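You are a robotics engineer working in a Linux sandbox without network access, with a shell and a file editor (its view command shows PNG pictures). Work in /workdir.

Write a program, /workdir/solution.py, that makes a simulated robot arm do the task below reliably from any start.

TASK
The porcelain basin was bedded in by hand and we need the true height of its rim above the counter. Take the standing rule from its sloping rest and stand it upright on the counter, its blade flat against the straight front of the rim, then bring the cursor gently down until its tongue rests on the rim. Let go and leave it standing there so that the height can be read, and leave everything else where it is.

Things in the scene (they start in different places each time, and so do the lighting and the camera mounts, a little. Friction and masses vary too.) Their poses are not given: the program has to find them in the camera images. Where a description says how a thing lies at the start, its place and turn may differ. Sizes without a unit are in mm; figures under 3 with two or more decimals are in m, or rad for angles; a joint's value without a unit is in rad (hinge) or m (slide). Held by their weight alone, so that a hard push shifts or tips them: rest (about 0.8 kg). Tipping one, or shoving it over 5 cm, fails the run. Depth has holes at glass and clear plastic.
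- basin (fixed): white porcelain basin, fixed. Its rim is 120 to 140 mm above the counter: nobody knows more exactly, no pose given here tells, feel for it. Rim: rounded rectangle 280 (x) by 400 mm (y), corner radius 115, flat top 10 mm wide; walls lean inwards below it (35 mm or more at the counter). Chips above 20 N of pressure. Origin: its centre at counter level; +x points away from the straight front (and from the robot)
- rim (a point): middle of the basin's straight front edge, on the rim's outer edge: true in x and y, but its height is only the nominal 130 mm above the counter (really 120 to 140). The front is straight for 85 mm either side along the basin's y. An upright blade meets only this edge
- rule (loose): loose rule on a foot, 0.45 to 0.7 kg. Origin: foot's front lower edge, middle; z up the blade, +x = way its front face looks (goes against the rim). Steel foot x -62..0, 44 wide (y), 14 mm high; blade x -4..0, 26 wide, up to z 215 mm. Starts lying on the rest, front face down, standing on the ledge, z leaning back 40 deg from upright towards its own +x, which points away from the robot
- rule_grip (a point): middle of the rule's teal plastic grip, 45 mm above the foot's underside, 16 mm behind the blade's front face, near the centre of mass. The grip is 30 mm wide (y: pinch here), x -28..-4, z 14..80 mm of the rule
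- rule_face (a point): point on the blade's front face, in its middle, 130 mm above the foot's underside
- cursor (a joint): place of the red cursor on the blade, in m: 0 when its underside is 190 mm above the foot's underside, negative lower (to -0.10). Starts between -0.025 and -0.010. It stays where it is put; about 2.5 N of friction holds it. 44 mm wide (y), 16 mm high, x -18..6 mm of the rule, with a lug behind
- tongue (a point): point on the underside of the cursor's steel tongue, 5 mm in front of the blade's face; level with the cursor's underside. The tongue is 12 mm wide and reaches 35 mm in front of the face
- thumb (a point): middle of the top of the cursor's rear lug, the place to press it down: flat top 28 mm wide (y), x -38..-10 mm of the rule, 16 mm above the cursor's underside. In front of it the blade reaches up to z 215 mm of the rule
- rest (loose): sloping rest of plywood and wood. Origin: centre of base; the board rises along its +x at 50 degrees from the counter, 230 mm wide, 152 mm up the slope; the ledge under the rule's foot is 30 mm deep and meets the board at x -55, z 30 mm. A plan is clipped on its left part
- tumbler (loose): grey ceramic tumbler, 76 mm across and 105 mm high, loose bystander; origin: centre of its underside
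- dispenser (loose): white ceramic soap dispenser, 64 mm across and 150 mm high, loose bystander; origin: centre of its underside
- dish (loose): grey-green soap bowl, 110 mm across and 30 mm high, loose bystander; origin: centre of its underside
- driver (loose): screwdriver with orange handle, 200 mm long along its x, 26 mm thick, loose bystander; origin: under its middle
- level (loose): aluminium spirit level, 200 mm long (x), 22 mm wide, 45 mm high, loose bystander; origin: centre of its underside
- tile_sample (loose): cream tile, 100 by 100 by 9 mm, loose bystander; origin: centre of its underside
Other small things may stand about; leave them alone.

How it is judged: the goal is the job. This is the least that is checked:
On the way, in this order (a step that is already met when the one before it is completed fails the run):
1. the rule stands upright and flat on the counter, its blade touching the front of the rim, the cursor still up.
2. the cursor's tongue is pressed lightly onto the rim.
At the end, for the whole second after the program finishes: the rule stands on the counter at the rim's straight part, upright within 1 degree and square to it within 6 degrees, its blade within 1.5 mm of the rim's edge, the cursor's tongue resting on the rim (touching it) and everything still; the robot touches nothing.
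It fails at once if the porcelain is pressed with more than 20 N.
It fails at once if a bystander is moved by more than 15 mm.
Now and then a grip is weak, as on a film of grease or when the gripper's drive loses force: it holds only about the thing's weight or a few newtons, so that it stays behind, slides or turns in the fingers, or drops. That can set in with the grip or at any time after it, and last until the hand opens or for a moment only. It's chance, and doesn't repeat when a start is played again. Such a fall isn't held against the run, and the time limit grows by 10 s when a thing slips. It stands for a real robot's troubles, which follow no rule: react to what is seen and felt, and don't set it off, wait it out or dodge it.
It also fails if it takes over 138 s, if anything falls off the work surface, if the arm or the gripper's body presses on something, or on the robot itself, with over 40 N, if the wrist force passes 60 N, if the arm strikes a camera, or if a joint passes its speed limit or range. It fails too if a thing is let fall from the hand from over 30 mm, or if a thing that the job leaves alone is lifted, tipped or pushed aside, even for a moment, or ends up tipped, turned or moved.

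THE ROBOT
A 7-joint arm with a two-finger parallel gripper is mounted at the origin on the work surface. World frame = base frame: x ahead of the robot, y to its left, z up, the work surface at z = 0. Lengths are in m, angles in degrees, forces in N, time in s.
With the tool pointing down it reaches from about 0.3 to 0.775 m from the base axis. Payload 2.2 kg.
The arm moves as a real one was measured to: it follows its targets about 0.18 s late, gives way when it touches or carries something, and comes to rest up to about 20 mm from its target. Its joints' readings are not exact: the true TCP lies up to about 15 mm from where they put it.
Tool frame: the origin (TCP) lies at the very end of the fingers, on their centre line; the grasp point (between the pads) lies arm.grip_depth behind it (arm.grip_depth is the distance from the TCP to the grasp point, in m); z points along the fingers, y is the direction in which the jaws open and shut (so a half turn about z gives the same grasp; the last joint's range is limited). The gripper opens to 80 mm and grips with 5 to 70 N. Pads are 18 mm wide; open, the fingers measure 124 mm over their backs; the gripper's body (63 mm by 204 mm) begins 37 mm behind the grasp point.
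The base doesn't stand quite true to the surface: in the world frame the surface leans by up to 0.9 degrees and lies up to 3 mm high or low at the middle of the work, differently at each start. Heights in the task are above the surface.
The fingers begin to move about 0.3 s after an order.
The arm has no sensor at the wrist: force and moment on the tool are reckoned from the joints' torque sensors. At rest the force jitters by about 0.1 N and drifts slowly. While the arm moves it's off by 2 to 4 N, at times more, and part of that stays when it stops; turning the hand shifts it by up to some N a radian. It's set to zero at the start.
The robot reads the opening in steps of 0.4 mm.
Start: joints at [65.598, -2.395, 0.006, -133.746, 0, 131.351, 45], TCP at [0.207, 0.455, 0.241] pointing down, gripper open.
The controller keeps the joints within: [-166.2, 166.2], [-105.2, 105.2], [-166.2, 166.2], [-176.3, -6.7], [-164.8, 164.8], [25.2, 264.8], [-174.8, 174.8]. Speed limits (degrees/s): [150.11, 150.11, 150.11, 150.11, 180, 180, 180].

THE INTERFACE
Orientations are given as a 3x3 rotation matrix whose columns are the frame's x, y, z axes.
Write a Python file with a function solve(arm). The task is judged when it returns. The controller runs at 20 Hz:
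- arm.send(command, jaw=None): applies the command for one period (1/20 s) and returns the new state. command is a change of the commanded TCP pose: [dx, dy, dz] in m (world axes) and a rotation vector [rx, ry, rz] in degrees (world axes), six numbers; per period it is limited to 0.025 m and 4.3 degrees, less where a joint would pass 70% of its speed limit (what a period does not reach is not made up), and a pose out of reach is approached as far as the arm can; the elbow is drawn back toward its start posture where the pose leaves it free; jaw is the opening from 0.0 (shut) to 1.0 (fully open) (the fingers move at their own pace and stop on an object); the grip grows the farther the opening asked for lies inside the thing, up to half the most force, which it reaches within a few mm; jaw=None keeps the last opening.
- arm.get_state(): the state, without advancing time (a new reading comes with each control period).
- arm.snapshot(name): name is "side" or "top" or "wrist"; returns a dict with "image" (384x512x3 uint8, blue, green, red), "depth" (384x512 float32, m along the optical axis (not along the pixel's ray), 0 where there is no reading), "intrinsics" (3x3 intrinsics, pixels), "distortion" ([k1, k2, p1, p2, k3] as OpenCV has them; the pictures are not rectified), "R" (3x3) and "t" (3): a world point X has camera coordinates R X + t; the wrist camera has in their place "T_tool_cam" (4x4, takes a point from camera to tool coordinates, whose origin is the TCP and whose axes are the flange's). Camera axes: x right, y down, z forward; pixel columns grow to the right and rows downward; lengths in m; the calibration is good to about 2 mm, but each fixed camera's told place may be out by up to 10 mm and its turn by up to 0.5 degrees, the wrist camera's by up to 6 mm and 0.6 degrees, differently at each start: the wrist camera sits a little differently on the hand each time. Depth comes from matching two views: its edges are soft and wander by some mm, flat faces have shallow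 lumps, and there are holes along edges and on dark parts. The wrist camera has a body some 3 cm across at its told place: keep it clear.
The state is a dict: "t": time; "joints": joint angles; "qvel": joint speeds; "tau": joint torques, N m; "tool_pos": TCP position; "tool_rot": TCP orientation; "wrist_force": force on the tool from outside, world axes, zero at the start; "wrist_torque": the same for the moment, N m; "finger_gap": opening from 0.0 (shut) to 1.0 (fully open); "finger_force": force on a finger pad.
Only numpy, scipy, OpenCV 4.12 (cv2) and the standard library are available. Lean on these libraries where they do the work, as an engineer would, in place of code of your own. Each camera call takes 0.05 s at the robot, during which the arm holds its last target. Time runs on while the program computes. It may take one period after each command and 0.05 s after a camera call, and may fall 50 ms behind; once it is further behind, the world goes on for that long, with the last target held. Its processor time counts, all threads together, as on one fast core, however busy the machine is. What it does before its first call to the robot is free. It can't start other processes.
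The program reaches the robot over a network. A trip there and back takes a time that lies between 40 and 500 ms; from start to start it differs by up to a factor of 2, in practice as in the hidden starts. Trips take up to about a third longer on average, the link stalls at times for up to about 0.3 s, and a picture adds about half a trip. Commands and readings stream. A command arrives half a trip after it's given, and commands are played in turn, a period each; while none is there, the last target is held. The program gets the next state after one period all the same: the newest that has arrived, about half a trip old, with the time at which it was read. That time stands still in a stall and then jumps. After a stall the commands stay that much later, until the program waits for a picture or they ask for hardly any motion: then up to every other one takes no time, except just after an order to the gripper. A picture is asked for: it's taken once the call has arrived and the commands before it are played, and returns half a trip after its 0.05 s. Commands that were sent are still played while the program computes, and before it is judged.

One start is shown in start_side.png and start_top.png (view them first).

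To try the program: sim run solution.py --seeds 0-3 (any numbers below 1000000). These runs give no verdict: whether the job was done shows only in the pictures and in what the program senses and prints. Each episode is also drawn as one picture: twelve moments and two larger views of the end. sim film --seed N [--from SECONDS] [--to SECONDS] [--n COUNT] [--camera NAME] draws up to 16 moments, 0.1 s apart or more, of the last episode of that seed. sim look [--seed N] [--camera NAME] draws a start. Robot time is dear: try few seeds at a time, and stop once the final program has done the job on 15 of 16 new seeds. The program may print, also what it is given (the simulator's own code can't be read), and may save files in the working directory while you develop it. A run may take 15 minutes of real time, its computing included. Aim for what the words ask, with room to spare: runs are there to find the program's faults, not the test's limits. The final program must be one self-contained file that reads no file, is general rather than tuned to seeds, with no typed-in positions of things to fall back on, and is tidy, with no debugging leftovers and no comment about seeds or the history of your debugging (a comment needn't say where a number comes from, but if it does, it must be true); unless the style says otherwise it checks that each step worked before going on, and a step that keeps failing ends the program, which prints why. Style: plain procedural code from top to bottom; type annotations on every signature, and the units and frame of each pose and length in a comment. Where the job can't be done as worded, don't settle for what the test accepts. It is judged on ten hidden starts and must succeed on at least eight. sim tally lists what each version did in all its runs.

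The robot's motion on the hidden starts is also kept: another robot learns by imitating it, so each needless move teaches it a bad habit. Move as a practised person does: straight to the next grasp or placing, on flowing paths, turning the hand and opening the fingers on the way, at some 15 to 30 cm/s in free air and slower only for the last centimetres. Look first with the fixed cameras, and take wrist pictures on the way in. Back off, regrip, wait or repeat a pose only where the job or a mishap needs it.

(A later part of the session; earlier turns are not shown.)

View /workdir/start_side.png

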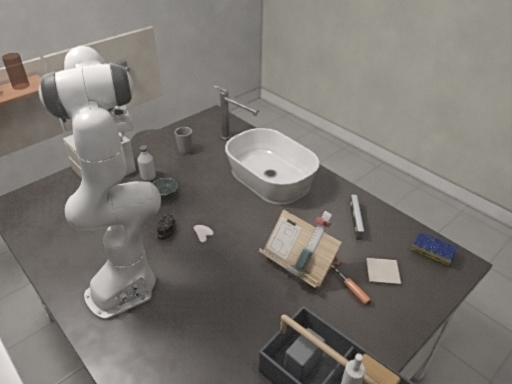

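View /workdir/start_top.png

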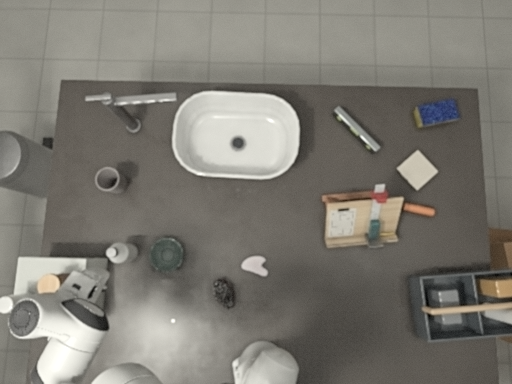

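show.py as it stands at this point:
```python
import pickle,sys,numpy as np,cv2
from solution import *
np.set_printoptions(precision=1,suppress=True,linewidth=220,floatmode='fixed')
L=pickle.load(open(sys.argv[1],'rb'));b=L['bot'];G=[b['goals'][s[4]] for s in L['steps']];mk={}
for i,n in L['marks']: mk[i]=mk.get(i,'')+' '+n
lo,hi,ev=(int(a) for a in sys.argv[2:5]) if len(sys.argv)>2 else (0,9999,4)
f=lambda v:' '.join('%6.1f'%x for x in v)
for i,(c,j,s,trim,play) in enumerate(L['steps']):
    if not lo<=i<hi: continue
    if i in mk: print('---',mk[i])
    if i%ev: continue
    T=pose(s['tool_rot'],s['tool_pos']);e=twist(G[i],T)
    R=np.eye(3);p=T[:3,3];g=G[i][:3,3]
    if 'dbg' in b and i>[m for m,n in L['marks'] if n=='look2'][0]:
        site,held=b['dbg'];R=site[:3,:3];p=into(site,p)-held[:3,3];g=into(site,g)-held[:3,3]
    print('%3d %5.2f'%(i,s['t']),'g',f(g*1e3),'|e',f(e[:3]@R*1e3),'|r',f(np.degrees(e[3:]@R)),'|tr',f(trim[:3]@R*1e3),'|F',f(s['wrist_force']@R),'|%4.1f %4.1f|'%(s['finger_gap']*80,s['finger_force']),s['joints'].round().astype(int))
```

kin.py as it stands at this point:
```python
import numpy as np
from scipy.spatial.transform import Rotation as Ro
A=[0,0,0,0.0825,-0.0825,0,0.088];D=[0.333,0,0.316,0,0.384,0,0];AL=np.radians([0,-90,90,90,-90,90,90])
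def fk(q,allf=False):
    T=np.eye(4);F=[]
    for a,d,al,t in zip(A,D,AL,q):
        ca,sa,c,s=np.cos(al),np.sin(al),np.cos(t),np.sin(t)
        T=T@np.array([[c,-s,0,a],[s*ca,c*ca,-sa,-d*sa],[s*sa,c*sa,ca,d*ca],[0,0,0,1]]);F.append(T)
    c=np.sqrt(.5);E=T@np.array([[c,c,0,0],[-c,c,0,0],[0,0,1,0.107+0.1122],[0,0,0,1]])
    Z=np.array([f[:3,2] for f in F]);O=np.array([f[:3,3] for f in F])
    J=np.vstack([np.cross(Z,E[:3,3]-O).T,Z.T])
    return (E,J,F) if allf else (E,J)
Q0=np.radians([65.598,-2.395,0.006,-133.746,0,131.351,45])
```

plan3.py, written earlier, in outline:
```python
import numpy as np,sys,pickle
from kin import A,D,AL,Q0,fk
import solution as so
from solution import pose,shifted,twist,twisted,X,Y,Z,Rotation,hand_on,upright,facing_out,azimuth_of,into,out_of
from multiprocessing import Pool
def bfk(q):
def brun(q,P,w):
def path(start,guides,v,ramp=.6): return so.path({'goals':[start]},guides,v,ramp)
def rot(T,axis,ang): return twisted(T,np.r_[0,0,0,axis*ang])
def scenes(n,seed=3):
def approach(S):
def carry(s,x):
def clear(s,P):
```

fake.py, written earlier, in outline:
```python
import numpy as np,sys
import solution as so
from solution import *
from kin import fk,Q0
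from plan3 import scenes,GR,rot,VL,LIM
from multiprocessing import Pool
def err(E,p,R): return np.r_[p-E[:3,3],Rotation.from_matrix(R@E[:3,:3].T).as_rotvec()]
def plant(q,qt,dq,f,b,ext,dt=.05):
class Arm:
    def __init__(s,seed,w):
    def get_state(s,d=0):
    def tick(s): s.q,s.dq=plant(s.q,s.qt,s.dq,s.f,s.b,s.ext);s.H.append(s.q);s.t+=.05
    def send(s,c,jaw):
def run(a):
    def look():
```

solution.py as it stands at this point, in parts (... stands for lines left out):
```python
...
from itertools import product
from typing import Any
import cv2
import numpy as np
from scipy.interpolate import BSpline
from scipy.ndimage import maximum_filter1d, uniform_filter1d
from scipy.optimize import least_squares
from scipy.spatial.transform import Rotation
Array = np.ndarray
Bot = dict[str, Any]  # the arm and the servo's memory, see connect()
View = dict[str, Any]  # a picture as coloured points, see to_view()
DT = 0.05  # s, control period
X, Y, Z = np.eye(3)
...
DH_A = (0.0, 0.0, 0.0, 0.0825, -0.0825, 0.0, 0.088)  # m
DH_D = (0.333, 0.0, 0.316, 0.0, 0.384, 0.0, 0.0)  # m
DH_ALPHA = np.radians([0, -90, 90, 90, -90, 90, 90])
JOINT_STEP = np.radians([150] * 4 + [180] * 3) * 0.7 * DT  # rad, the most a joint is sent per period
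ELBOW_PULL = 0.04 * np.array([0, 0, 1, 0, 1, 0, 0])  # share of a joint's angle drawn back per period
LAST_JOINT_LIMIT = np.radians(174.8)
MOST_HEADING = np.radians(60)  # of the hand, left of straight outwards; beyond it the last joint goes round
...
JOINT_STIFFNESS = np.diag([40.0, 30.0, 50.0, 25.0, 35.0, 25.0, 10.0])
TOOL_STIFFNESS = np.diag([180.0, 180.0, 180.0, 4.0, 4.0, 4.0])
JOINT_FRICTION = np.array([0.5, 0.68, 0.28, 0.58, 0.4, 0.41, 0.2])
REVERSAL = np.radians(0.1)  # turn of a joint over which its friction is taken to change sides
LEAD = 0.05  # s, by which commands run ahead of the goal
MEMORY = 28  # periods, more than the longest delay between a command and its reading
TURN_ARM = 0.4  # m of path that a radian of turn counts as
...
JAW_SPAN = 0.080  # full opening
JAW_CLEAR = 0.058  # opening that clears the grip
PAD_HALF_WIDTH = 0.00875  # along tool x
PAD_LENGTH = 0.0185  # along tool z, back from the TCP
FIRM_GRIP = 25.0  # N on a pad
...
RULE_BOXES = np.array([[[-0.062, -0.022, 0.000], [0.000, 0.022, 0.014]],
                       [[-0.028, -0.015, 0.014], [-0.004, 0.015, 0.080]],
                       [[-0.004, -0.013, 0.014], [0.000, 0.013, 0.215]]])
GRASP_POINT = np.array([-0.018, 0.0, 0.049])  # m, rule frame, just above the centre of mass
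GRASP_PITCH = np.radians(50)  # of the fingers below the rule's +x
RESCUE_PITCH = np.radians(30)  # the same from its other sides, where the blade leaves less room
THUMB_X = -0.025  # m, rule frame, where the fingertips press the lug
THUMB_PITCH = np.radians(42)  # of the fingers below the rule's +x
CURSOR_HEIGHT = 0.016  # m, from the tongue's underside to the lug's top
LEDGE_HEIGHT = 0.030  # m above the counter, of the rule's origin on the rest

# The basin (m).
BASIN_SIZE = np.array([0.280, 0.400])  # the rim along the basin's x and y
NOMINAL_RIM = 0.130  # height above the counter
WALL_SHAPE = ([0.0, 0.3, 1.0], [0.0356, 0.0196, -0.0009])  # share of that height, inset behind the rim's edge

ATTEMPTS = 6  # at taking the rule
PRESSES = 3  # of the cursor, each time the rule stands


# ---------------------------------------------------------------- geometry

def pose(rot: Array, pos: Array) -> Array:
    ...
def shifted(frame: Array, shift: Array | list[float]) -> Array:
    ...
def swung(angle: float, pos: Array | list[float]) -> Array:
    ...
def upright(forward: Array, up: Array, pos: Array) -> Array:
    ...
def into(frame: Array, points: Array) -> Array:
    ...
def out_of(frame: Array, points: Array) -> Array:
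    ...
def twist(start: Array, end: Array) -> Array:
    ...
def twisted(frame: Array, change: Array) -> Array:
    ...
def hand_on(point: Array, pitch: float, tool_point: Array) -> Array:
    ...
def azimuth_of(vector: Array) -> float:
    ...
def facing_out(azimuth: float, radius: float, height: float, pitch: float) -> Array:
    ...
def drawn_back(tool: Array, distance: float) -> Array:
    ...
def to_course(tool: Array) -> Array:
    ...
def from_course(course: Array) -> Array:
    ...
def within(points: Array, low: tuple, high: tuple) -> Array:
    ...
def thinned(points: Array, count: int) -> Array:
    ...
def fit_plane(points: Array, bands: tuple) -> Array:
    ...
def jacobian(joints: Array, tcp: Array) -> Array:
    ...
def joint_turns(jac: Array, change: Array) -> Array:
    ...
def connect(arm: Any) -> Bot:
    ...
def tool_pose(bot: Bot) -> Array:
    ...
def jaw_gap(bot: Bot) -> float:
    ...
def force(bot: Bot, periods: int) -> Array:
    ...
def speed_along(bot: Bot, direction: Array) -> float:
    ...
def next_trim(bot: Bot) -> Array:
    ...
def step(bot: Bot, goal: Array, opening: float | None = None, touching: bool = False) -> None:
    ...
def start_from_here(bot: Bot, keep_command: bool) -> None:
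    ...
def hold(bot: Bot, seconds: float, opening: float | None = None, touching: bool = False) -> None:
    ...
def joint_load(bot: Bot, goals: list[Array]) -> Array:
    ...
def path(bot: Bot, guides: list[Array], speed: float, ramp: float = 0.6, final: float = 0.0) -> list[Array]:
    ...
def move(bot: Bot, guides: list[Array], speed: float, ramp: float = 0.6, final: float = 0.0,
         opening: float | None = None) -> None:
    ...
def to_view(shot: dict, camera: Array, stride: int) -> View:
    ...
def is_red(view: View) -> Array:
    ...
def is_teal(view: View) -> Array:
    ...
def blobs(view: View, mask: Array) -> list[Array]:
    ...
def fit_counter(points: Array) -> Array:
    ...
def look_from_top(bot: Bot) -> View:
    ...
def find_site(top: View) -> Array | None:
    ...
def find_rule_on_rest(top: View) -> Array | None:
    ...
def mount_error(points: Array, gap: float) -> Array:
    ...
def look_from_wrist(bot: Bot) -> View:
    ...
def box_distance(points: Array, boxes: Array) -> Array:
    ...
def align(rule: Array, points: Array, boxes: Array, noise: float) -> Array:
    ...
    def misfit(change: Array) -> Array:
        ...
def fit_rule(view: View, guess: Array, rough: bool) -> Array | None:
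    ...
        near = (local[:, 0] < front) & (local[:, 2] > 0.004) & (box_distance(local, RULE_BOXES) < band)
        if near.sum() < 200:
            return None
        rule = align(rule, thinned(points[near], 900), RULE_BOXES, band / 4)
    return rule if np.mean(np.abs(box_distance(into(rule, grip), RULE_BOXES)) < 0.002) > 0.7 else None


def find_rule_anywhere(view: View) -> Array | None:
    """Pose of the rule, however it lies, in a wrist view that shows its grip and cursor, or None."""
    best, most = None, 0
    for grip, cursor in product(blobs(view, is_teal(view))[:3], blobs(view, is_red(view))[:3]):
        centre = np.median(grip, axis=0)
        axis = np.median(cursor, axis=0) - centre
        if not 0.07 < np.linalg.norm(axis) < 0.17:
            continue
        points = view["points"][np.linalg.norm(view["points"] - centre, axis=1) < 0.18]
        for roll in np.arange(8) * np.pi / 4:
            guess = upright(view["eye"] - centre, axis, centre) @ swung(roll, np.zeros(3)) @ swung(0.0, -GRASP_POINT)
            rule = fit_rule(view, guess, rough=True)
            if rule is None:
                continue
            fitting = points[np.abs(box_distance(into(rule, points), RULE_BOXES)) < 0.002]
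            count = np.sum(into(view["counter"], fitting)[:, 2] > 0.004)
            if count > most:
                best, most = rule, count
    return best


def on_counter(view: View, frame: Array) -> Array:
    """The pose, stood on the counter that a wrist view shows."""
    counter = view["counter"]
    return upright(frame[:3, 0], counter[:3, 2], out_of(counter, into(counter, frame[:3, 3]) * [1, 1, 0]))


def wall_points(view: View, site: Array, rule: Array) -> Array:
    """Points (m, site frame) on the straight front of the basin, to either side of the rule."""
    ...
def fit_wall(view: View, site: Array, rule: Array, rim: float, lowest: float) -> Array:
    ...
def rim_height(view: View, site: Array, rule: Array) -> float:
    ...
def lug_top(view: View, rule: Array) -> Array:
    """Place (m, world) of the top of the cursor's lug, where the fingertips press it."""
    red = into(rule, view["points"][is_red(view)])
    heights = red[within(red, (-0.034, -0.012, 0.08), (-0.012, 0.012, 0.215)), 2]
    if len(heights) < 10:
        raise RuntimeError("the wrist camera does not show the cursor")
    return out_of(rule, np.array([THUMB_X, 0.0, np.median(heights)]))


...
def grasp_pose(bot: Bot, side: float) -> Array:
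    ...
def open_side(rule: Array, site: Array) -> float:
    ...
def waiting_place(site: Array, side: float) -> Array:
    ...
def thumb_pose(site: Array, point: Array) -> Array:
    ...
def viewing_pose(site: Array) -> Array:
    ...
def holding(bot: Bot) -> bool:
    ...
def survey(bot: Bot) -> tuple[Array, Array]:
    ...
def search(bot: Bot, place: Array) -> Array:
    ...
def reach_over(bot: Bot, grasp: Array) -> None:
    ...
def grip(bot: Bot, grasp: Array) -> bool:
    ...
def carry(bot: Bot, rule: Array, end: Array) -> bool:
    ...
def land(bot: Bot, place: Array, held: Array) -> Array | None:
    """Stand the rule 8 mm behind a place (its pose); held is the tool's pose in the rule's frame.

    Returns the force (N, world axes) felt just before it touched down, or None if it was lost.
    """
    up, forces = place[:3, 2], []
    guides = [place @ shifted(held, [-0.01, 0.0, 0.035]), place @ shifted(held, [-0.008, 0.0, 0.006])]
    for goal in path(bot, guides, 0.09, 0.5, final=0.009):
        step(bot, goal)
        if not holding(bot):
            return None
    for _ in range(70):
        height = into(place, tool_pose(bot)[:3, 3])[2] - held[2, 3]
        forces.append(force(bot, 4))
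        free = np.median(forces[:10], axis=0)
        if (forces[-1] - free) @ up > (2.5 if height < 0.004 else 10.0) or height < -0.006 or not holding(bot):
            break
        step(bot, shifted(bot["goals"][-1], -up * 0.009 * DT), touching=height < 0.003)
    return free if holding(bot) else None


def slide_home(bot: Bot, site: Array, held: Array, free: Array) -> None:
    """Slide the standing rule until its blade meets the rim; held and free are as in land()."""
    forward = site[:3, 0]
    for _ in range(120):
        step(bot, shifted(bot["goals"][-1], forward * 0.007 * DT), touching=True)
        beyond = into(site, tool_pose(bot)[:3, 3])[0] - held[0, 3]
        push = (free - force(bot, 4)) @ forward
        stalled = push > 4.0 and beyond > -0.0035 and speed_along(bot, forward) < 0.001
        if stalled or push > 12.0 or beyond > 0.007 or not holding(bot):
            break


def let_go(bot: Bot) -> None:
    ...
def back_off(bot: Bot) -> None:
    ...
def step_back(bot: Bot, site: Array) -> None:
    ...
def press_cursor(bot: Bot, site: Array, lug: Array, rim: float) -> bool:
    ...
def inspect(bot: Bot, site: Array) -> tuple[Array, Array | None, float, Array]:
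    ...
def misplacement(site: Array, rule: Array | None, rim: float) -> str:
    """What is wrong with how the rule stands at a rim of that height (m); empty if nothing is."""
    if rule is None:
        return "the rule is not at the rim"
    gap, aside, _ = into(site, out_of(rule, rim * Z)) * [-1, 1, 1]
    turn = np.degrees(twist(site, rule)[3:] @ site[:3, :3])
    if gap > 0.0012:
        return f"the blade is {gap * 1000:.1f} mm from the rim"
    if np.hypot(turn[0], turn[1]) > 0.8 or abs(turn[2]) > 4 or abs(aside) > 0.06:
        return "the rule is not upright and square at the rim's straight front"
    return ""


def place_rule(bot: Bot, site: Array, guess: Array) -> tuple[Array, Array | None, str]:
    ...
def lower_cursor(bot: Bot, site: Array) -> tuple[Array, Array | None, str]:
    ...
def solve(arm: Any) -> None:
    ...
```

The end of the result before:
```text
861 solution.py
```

```bash
cd /workdir && python3 - <<'E'
s=open('solution.py').read()
def rep(a,b):
    global s
    assert s.count(a)==1,(s.count(a),a)
    s=s.replace(a,b)
rep('''([0.0, 0.3, 1.0], [0.0356, 0.0196, -0.0009])  # share of that height, inset behind the rim's edge
''','''([0.0, 0.3, 1.0], [0.0365, 0.0205, 0.0])  # share of that height, inset behind the rim's edge
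LIP_ROUNDING = 0.0009  # by which the rim's edge stops short of that shape
''')
rep('''    gap, aside, _ = into(site, out_of(rule, rim * Z)) * [-1, 1, 1]
''','''    face, aside, _ = into(site, out_of(rule, rim * Z))
    gap = LIP_ROUNDING - face
''')
rep("beyond > -0.0035","beyond > -0.005")
rep("[-0.01, 0.0, 0.035]), place @ shifted(held, [-0.008, 0.0, 0.006])]","[-0.012, 0.0, 0.035]), place @ shifted(held, [-0.01, 0.0, 0.006])]")
rep("Stand the rule 8 mm behind","Stand the rule 10 mm behind")
open('solution.py','w').write(s)
E
python3 show.py data/r_ba3431e2.pkl 230 314 4 | cut -c1-130
cat > replay.py <<'E'
import pickle,sys,time,numpy as np
import solution as so
from solution import *
np.set_printoptions(precision=2,suppress=True,linewidth=200)
class A:
    grip_depth=.0088
def wview(L,k):
    n,i,shot,st=L['shots'][k];a=A();a.snapshot=lambda n:shot;a.get_state=lambda:st
    b=connect(a);b['mount']=L['bot']['mount'];h=so.hold;so.hold=lambda *a,**k:0
    v=look_from_wrist(b);so.hold=h;return v,b
def tview(L):
    a=A();a.snapshot=lambda n:L['shots'][0][2];a.get_state=lambda:L['shots'][0][3];return survey(connect(a))
def d(a,b): t=twist(a,b);return np.r_[t[:3]@a[:3,:3]*1e3,np.degrees(t[3:]@a[:3,:3])]
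if __name__=='__main__':
  rng=np.random.default_rng(0)
  for f in sys.argv[1:]:
    L=pickle.load(open(f,'rb'));site,rough=tview(L)
    v,b=wview(L,1);t=time.time();r=fit_rule(v,rough,True);print(f,'look1',d(rough,r),'counter z',on_counter(v,r)[2,3]*1e3,r[2,3]*1e3,'tilt',np.degrees(v['counter'][:2,2]),time.time()-t)
    E=[fit_rule(v,twisted(r,np.r_[rng.uniform(-.025,.025,3),rng.uniform(-.1,.1,3)]),True) for _ in range(20)];print('  none',sum(e is None for e in E),np.abs([d(r,e) for e in E if e is not None]).max(0))
    if len(L['shots'])<4: continue
    s0,held=L['bot']['dbg'];v,b=wview(L,2);g=grasp_pose(b,0);r=fit_rule(v,tool_pose(b)@np.linalg.inv(g),True);print('  look2',d(tool_pose(b)@np.linalg.inv(held),r),d(s0,fit_wall(v,on_counter(v,site),r,.13,.008)))
    E=[fit_rule(v,r@swung(0,GRASP_POINT+rng.uniform(-1,1,3)*[.008,0,.028])@pose(Rotation.from_euler('y',rng.uniform(-18,18),degrees=True).as_matrix(),[0,0,0])@swung(0,-GRASP_POINT),True) for _ in range(30)];print('  none',sum(e is None for e in E),np.abs([d(r,e) for e in E if e is not None]).max(0))
    for k in (3,4):
        v,b=wview(L,k);s=on_counter(v,s0);r=fit_rule(v,s,False);rim=rim_height(v,s,r);s=fit_wall(v,s,r,rim,rim-.05);print('  insp',d(s0,s),d(s,r),rim,repr(misplacement(s,r,rim)),into(s,lug_top(v,r))[2]-.016-rim)
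        E=[fit_rule(v,r@swung(rng.uniform(-.1,.1),rng.uniform(-1,1,3)*[.012,.006,.003]),False) for _ in range(20)];print('  none',sum(e is None for e in E),np.abs([d(r,e) for e in E if e is not None]).max(0))
        t=time.time();a=find_rule_anywhere(v);print('  any',None if a is None else d(r,a),time.time()-t)
E
OMP_NUM_THREADS=1 python3 replay.py data/r_23ade3d0.pkl data/r_ba3431e2.pkl data/r_3fd1fd83.pkl
```

```text
232 13.86 g   -8.1   -0.0    7.1 |e  -22.2   -3.3   30.3 |r    0.3    1.1   -1.3 |tr   11.6   -4.5   12.6 |F   -1.6    6.7   -4.5 
---  land
236 14.06 g   -8.0   -0.0    5.1 |e  -11.6   -2.0   25.6 |r    0.5    0.8   -1.2 |tr   11.5   -4.4   12.4 |F   -0.7    7.1   -3.5 
240 14.28 g   -8.0   -0.0    3.3 |e   -1.3   -1.0   16.8 |r    0.7    0.4   -1.1 |tr   11.4   -4.4   12.3 |F   -2.2    6.6   -3.4 
244 14.47 g   -8.0   -0.0    1.5 |e    2.3   -0.8    6.4 |r    0.5    0.3   -1.0 |tr   11.2   -4.3   12.2 |F   -1.1    5.9   -4.4 
248 14.66 g   -8.0   -0.0   -0.3 |e    2.9   -0.6    3.3 |r    0.2    0.2   -0.8 |tr   10.7   -4.2   12.5 |F   -1.0    6.4   -4.3 
252 14.86 g   -8.0   -0.0   -2.1 |e    3.5   -0.3    4.7 |r   -0.1    0.1   -0.5 |tr   10.5   -4.2   12.7 |F   -0.7    6.6   -4.1 
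256 15.07 g   -8.0   -0.0   -3.9 |e    3.3    0.2    5.3 |r   -0.4    0.0   -0.1 |tr   10.5   -4.2   12.7 |F   -0.7    5.3   -4.0 
260 15.29 g   -8.0   -0.0   -5.7 |e    2.7    1.1    5.0 |r   -0.6   -0.0    0.2 |tr   10.5   -4.2   12.7 |F   -1.1    6.7   -4.8 
264 15.47 g   -8.0   -0.0   -7.5 |e    2.5    0.9    5.8 |r   -0.6   -0.1    0.3 |tr   10.5   -4.2   12.7 |F   -0.9    5.4   -2.7 
268 15.68 g   -8.0   -0.0   -9.3 |e    2.9    0.8    7.6 |r   -0.6   -0.2    0.2 |tr   10.5   -4.2   12.7 |F   -1.6    5.5   -2.6 
272 15.89 g   -8.0   -0.0  -11.1 |e    3.3    0.9    9.4 |r   -0.6   -0.4    0.2 |tr   10.5   -4.2   12.7 |F   -2.8    6.3   -2.1 
276 16.04 g   -8.0   -0.0  -12.9 |e    3.5    0.9   11.2 |r   -0.6   -0.5    0.2 |tr   10.5   -4.2   12.7 |F   -3.6    6.2   -0.5 
---  push
280 16.25 g   -6.6   -0.0  -12.9 |e    2.5    0.9   11.1 |r   -0.6   -0.6    0.2 |tr   10.5   -4.2   12.7 |F   -3.3    6.0    1.0 
284 16.48 g   -5.2   -0.0  -12.9 |e    1.5    0.9   11.1 |r   -0.6   -0.8    0.1 |tr   10.5   -4.2   12.7 |F   -3.1    5.6    1.7 
288 16.69 g   -3.8   -0.0  -12.9 |e    0.5    0.9   11.1 |r   -0.6   -0.9    0.1 |tr   10.5   -4.2   12.7 |F   -3.5    6.2    3.8 
292 16.89 g   -2.4   -0.0  -12.9 |e    0.2    0.9   11.2 |r   -0.6   -1.0    0.1 |tr   10.5   -4.2   12.7 |F   -2.8    5.9    2.4 
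296 17.07 g   -1.0   -0.0  -12.9 |e   -0.5    0.9   11.3 |r   -0.5   -1.1    0.0 |tr   10.5   -4.2   12.7 |F   -5.2    5.7    3.8 
300 17.25 g    0.4   -0.0  -12.9 |e   -1.7    0.9   11.4 |r   -0.5   -1.1   -0.0 |tr   10.5   -4.2   12.7 |F   -5.5    6.3    4.0 
---  release
304 17.48 g    0.8   -0.0  -12.9 |e   -2.0    0.9   11.4 |r   -0.5   -1.1   -0.0 |tr   10.5   -4.2   12.7 |F   -6.4    6.2    4.7 
308 17.69 g   -1.1    0.9   -1.5 |e    0.1    0.0    0.0 |r    0.0    0.0   -0.0 |tr   10.5   -4.2   12.7 |F   -7.7    6.3    4.9 
312 17.88 g   -1.1    0.9   -1.5 |e    0.1    0.0    0.0 |r    0.1    0.0   -0.0 |tr   10.5   -4.2   12.7 |F   -8.6    6.7    6.3 
---  back
data/r_23ade3d0.pkl look1 [ -2.38 -16.75   6.08  -0.74  -0.9   -0.99] counter z 6.209175449674878 36.185214096553096 tilt [-1.12  1.26] 0.18855857849121094
  none 0 [0.24 0.13 0.19 0.08 0.26 0.32]
  look2 [-0.07  0.04 -0.07  0.2   0.07  0.11] [-0.   -0.01  0.12  0.01 -0.08 -0.01]
  none 0 [0.08 0.44 0.06 0.22 0.08 0.33]
  insp [-0.82  0.   -2.25  0.04  0.44 -0.22] [ 1.02 -0.47 -0.58 -0.23 -0.06  0.56] 0.12394656117016493 '' 0.053075312881091255
  none 1 [0.05 3.35 0.1  0.95 0.03 0.97]
  any None 1.686755895614624
  insp [-2.04  0.   -3.09  0.06  0.51 -0.21] [ 0.98  1.07 -0.53  0.07 -0.02  0.35] 0.12401342851376791 '' 0.00017269350333154465
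  none 1 [0.02 3.66 0.05 0.85 0.01 0.76]
  any None 0.004602670669555664
data/r_ba3431e2.pkl look1 [  9.76 -22.31  20.05  -0.46  -1.98  -1.09] counter z 8.625130520103749 38.7297922957783 tilt [-0.75  1.5 ] 0.1840381622314453
  none 0 [0.02 0.18 0.04 0.31 0.03 0.23]
  look2 [ 0.01 -0.52  0.03  0.17 -0.05 -0.21] [-0.01 -0.01  0.11 -0.04 -0.04 -0.02]
  none 0 [0.03 0.14 0.06 0.16 0.06 0.24]
  insp [ 0.38 -0.   -1.45 -0.07  0.28 -0.15] [ 0.39  1.42 -0.51 -0.01 -0.1   0.44] 0.12582793215501048 '' 0.05092546651041163
  none 0 [0.21 0.52 0.04 0.5  0.12 0.53]
  any None 4.262094020843506
  insp [-1.45 -0.   -2.84 -0.08  0.39 -0.18] [ 0.51  0.45 -0.39 -0.17  0.    0.57] 0.12602227090584897 '' 0.00025156958846647703
  none 0 [0.11 3.35 0.07 0.79 0.05 0.42]
  any [-13.98 -13.17   0.9   -2.22  -1.87 -92.37] 3.9606542587280273
data/r_3fd1fd83.pkl look1 [ 5.95 -6.09 13.53 -1.11 -1.77 -1.35] counter z 6.465095474203961 36.44369306769961 tilt [-1.37  1.81] 0.17021512985229492
  none 0 [0.12 0.08 0.12 0.1  0.14 0.11]
```

```bash
cd /workdir && python3 - <<'E'
s=open('solution.py').read()
def rep(a,b):
    global s
    assert s.count(a)==1,(s.count(a),a)
    s=s.replace(a,b)
i=s.index('def find_rule_anywhere');j=s.index('def on_counter')
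s=s[:i]+'''def find_rule_anywhere(view: View) -> Array | None:
    """Pose of the rule, however it lies, in a wrist view that shows its foot, grip and cursor, or None."""
    best, most = None, 0
    raised = into(view["counter"], view["points"])[:, 2] > 0.004
    for grip, cursor in product(blobs(view, is_teal(view))[:3], blobs(view, is_red(view))[:3]):
        centre = np.median(grip, axis=0)
        axis = np.median(cursor, axis=0) - centre
        if not 0.07 < np.linalg.norm(axis) < 0.17:
            continue
        near = raised & (np.linalg.norm(view["points"] - centre, axis=1) < 0.18)
        part = {**view, "points": view["points"][near], "hsv": view["hsv"][near]}
        for roll in np.arange(8) * np.pi / 4:
            guess = upright(view["eye"] - centre, axis, centre) @ swung(roll, np.zeros(3)) @ swung(0.0, -GRASP_POINT)
            rule = fit_rule(part, guess, rough=True)
            if rule is None:
                continue
            local = into(rule, part["points"])
            fitting = local[np.abs(box_distance(local, RULE_BOXES)) < 0.002]
            if len(fitting) > most and np.sum(fitting[:, 0] < -0.035) > 20:  # the foot's heel tells the roll
                best, most = rule, len(fitting)
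    return best


'''+s[j:]
rep('''    heights = red[within(red, (-0.034, -0.012, 0.08), (-0.012, 0.012, 0.215)), 2]
    if len(heights) < 10:
        raise RuntimeError("the wrist camera does not show the cursor")
    return out_of(rule, np.array([THUMB_X, 0.0, np.median(heights)]))''','''    top = red[within(red, (-0.034, -0.02, 0.08), (-0.02, 0.02, 0.215))]
    if len(top) < 10:
        raise RuntimeError("the wrist camera does not show the cursor")
    return out_of(rule, np.r_[THUMB_X, np.median(top[:, 1:], axis=0)])''')
rep('''    if np.hypot(turn[0], turn[1]) > 0.8 or abs(turn[2]) > 4 or abs(aside) > 0.06:''','''    # From behind, a lean to the side is seen less well than a lean towards the rim.
    if np.any(np.abs(turn) > [1.5, 0.8, 4.0]) or abs(aside) > 0.06:''')
rep('''site[:3, :3])
    if gap''','''site[:3, :3])  # degrees about the site's axes
    if gap''')
open('solution.py','w').write(s)
E
OMP_NUM_THREADS=1 python3 replay.py data/r_23ade3d0.pkl data/r_ba3431e2.pkl | grep -E "insp|any"
cat > fake2.py <<'E'
import numpy as np,sys
import solution as so
from solution import *
from kin import fk,Q0
from plan3 import scenes
from fake import Arm
from multiprocessing import Pool
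np.set_printoptions(precision=0,suppress=True,linewidth=220)
def run(a):
    i,s,kind=a;rng=np.random.default_rng(i);arm=Arm(i,s['w']);arm.grip_depth=.0088
    gs=arm.get_state;arm.get_state=lambda d=0:{**gs(d),'finger_gap':.37,'finger_force':35.}
    bot=connect(arm);site=s['site'];rule=s['rule'];out=[]
    def look():
        hold(bot,.15)
        for _ in range(arm.d+2): arm.tick()
        bot['states']+=[arm.get_state()];arm.H+=[arm.q]*20;g=bot['goals'][-1];start_from_here(bot,True);return g
    def rep(n,g):
        Q=np.degrees(arm.H[rep.n:]);rep.n=len(arm.H);e=twist(g,fk(arm.q)[0])
        out.append((n,np.linalg.norm(e[:3])*1e3,np.degrees(np.linalg.norm(e[3:])),arm.clip*100,Q[:,3].min(),abs(Q[:,4]).max(),Q[:,5].min(),Q[:,5].max(),Q[:,6].max(),abs(Q[:,2]).max(),len(Q)/20));arm.clip=0
    rep.n=0
    def take(rule,stop=None):
        side=open_side(rule,site);g=grasp_pose(bot,side);reach_over(bot,rule@g);rep('over',look())
        ok=grip(bot,rule@g);rep('grip%d'%round(np.degrees(side)),rule@g)
        if stop is not None:
            n0=len(bot['goals']);h=so.holding;so.holding=lambda b:len(b['goals'])-n0<stop
        carry(bot,rule,waiting_place(site,side)@shifted(g,.05*Z))
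        if stop is not None: so.holding=h;return
        rep('carry%d'%round(np.degrees(side)),look());p=waiting_place(site,side)
        move(bot,[p@shifted(g,[-.01,0,.03]),p@g],.08);hold(bot,.8);rep('land%d'%round(np.degrees(side)),p@g)
        if side: back_off(bot);take(p)
    if kind=='nominal': take(rule);return out
    take(rule,rng.integers(38,64));back_off(bot);here=tool_pose(bot)[:3,3]
    so.look_from_wrist=lambda b:rep('search',look());so.find_rule_anywhere=lambda v:1;search(bot,here)
    yaw=azimuth_of(here)+rng.normal(.2,.5);pos=np.r_[here[:2]*(1+rng.uniform(-.03,.08)/np.hypot(*here[:2])),0]
    R={'front':Rotation.from_euler('ZY',[yaw,np.radians(78)]),'up':Rotation.from_euler('Z',yaw),'left':Rotation.from_euler('ZYZ',[yaw,np.pi/2,np.pi/2]),'right':Rotation.from_euler('ZYZ',[yaw,np.pi/2,-np.pi/2]),'back':Rotation.from_euler('ZYZ',[yaw,np.pi/2,np.pi])}[kind].as_matrix()
    pos[2]={'front':0,'up':0,'back':.055}.get(kind,.022);take(pose(R,pos));return out[2:]
if __name__=='__main__':
  S=scenes(24)
  with Pool(4) as p:
    for kind in sys.argv[1:]:
        R=sum(p.map(run,[(i,s,kind) for i,s in enumerate(S)]),[]);print(kind,'   cols: mm deg clip% q4min q5 q6min q6max q7max q3 T')
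        for n in dict.fromkeys(r[0] for r in R):
            A=np.array([r[1:] for r in R if r[0]==n]);w=A.max(0);w[[3,5]]=A.min(0)[[3,5]];print('%9s %2d'%(n,len(A)),np.median(A,0),w)
E
OMP_NUM_THREADS=1 python3 fake2.py nominal front up left right back
```

```text
  insp [-0.82  0.   -2.25  0.04  0.44 -0.22] [ 1.02 -0.47 -0.58 -0.23 -0.06  0.56] 0.12394656117016493 '' 0.05308314891113382
  any None 1.7609028816223145
  insp [-2.04  0.   -3.09  0.06  0.51 -0.21] [ 0.98  1.07 -0.53  0.07 -0.02  0.35] 0.12401342851376791 '' 0.00016566698506523259
  any None 0.007457733154296875
  insp [ 0.38 -0.   -1.45 -0.07  0.28 -0.15] [ 0.39  1.42 -0.51 -0.01 -0.1   0.44] 0.12582793215501048 '' 0.05086907986632916
  any None 3.812325954437256
  insp [-1.45 -0.   -2.84 -0.08  0.39 -0.18] [ 0.51  0.45 -0.39 -0.17  0.    0.57] 0.12602227090584897 '' 0.00019516751103557106
  any None 4.22600245475769
nominal    cols: mm deg clip% q4min q5 q6min q6max q7max q3 T
     over 24 [   9.    1.   64. -155.   19.  130.  148.   45.   51.    6.] [  15.    1.   81. -158.   24.  129.  151.   45.   58.    6.]
    grip0 24 [   3.    1.   27. -145.   13.  148.  157. -155.   41.    2.] [   4.    1.   71. -155.   21.  144.  161. -133.   49.    3.]
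   carry0 24 [   5.    1.   52. -152.   16.  143.  213. -123.   19.    5.] [   9.    2.   96. -161.   29.  140.  221.  -99.   41.    6.]
    land0 24 [   2.    0.   15. -148.   12.  213.  218. -130.   11.    2.] [   4.    1.   18. -158.   29.  202.  227.  -99.   41.    2.]
front    cols: mm deg clip% q4min q5 q6min q6max q7max q3 T
   search 24 [   3.    1.  163. -158.   39.  126.  205. -109.   26.    9.] [  91.    5.  694. -166.  181.  118.  244.   45.  125.   11.]
     over 24 [   5.    1.   70. -134.   19.   94.  126. -129.   22.    4.] [ 132.    7.  173. -149.  181.   65.  300.   51.  122.    7.]
    grip0 24 [   3.    1.   19.  -88.   15.   96.  110. -139.    9.    2.] [ 108.    5.  297. -117.  113.   66.  299.   48.  107.    8.]
   carry0 24 [   4.    2.   64. -147.   22.  110.  212. -124.   24.    5.] [  12.   12.  446. -157.  127.   80.  292.   87.  107.    5.]
    land0 24 [   2.    0.   16. -146.   13.  212.  219. -122.   24.    2.] [  10.    1.   20. -157.  122.  198.  269.   81.   96.    3.]
up    cols: mm deg clip% q4min q5 q6min q6max q7max q3 T
   search 24 [   3.    1.  163. -158.   39.  126.  205. -109.   26.    9.] [  91.    5.  694. -166.  181.  118.  244.   45.  125.   11.]
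     over 30 [   4.    2.   84. -158.   50.  126.  224.  -91.  120.    6.] [  14.    6.  326. -178.  314.  115.  276.  226.  317.    6.]
    grip0 24 [   2.    1.   25. -152.   44.  217.  222. -138.  114.    2.] [   6.    2.   59. -175.  321.  155.  280.  226.  308.    4.]
   carry0 24 [   3.    1.   52. -145.   42.  212.  221. -135.  107.    3.] [  11.    6.   69. -163.  348.  155.  281.  221.  332.    4.]
    land0 24 [   2.    0.   17. -144.   31.  215.  221. -134.   93.    2.] [  12.    2.   41. -156.  337.  138.  276.  177.  325.    2.]
   grip90  2 [   1.    1.   24. -150.   21.  228.  234. -174.  232.    2.] [   1.    1.   25. -150.   31.  220.  239. -173.  321.    2.]
  carry90  2 [   3.    1.   42. -143.   51.  202.  228. -174.  232.    3.] [   4.    1.   43. -145.   54.  200.  236. -173.  321.    3.]
   land90  2 [   2.    0.   12. -143.   57.  202.  204. -174.  226.    2.] [   2.    0.   12. -144.   61.  200.  206. -174.  316.    2.]
  grip-90  4 [   3.    1.   23. -157.   49.  202.  208.  -34.   79.    2.] [   5.    1.   35. -160.  111.  115.  221.   29.  122.    2.]
 carry-90  4 [   3.    1.   59. -150.   39.  160.  209.  -26.   90.    3.] [   4.    2.   62. -154.  111.  121.  221.   29.  121.    3.]
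  land-90  4 [   2.    0.   13. -135.   23.  160.  161.  -22.   92.    2.] [   5.    1.   15. -143.   83.  121.  166.   21.  119.    2.]
left    cols: mm deg clip% q4min q5 q6min q6max q7max q3 T
   search 24 [   3.    1.  163. -158.   39.  126.  205. -109.   26.    9.] [  91.    5.  694. -166.  181.  118.  244.   45.  125.   11.]
     over 48 [   4.    2.   59. -147.   46.  152.  237.  -77.   59.    5.] [ 120.   11.  256. -169.  215.   76.  307.   67.  122.   10.]
  grip-90 24 [   2.    1.   14.  -95.   15.  105.  119. -137.   10.    2.] [ 101.    3.  227. -120.  138.   79.  293.   49.  103.    8.]
 carry-90 24 [   3.    2.   69. -152.   51.  119.  208.  -53.   61.    6.] [  10.   12.  268. -163.  134.   93.  286.   47.  102.    7.]
  land-90 24 [   2.    1.   15. -145.   37.  185.  189.  -43.   59.    2.] [   9.    2.   23. -153.  131.  128.  244.   37.   84.    3.]
    grip0 24 [   2.    1.   27. -152.   78.  218.  239. -103.   46.    3.] [   6.    6.   60. -167.  264.  110.  286.   77.  116.   20.]
   carry0 24 [   3.    2.   57. -147.   76.  213.  220. -115.   12.    4.] [  12.    8.   90. -157.  264.  143.  300.   84.  116.   25.]
    land0 24 [   2.    0.   16. -146.   19.  215.  218. -125.   16.    2.] [   7.    1.   36. -157.  206.  163.  227.   65.   52.    2.]
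right    cols: mm deg clip% q4min q5 q6min q6max q7max q3 T
   search 24 [   3.    1.  163. -158.   39.  126.  205. -109.   26.    9.] [  91.    5.  694. -166.  181.  118.  244.   45.  125.   11.]
     over 48 [   4.    2.   71. -145.   90.  110.  181. -132.   41.    6.] [ 112.    7.  215. -167.  215.   62.  315.  257.  231.   44.]
   grip90 24 [   3.    0.   14.  -93.   15.  107.  120. -136.   10.    2.] [  94.    3.  214. -123.  132.   78.  293.   51.  102.    8.]
  carry90 24 [   3.    2.   85. -152.   67.  120.  226. -136.   53.    6.] [  18.   11.  259. -163.  131.   88.  302.   78.  102.   11.]
   land90 24 [   2.    1.   14. -143.   66.  226.  227. -165.   42.    2.] [  38.    2.   76. -153.   91.  126.  302.   74.   74.    5.]
    grip0 24 [   4.    1.   18. -131.  102.  223.  231. -153.   37.    2.] [  37.    2.   46. -157.  148.   67.  260.  153.  186.    6.]
   carry0 24 [   3.    2.   53. -143.   98.  213.  224. -141.   36.    4.] [  11.    8.   91. -157.  167.  102.  260.  146.  175.    5.]
    land0 24 [   2.    1.   18. -140.   42.  214.  217. -130.   20.    2.] [   6.    2.   48. -157.  167.  106.  227.   78.  104.    2.]
back    cols: mm deg clip% q4min q5 q6min q6max q7max q3 T
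   search 24 [   3.    1.  163. -158.   39.  126.  205. -109.   26.    9.] [  91.    5.  694. -166.  181.  118.  244.   45.  125.   11.]
     over 72 [   5.    2.   68. -151.   95.  192.  244. -132.   33.    6.] [ 112.   13.  353. -167.  263.   20.  317.  331.  149.   66.]
  grip180 24 [   3.    0.   14.  -95.   15.  104.  118. -137.   10.    2.] [  96.    3.  160. -122.  137.   77.  294.   51.  103.    8.]
 carry180 24 [   4.    2.   90. -149.   67.  117.  222. -137.   53.    6.] [  15.   12.  288. -160.  134.   85.  288.   80.  103.   11.]
  land180 24 [   3.    1.   14. -140.   67.  222.  223. -164.   44.    2.] [  36.    2.   50. -150.   91.  128.  243.   76.   73.    5.]
   grip90 24 [   3.    1.   17. -122.   92.  245.  258. -147.   42.    2.] [   6.    2.   65. -162.  208.   59.  289.  179.  134.    3.]
  carry90 24 [   4.    2.   55. -147.   93.  229.  252. -120.   33.    5.] [   8.   10.  119. -158.  264.   61.  281.  175.  142.    9.]
   land90 24 [   2.    1.   16. -138.   78.  231.  240. -128.   15.    2.] [   5.    2.   27. -147.  264.  118.  251.  109.  148.    2.]
    grip0 24 [   2.    1.   17. -130.  101.  222.  228. -156.   18.    2.] [   6.    1.   29. -155.  128.   97.  252.   21.   58.    3.]
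   carry0 24 [   4.    1.   55. -144.   87.  212.  222. -140.   24.    4.] [  11.    8.   77. -157.  181.  107.  255.   33.   48.    4.]
    land0 24 [   2.    1.   18. -143.   22.  213.  217. -133.   14.    2.] [   5.    2.   35. -157.  181.  113.  227.   30.   58.    2.]
```

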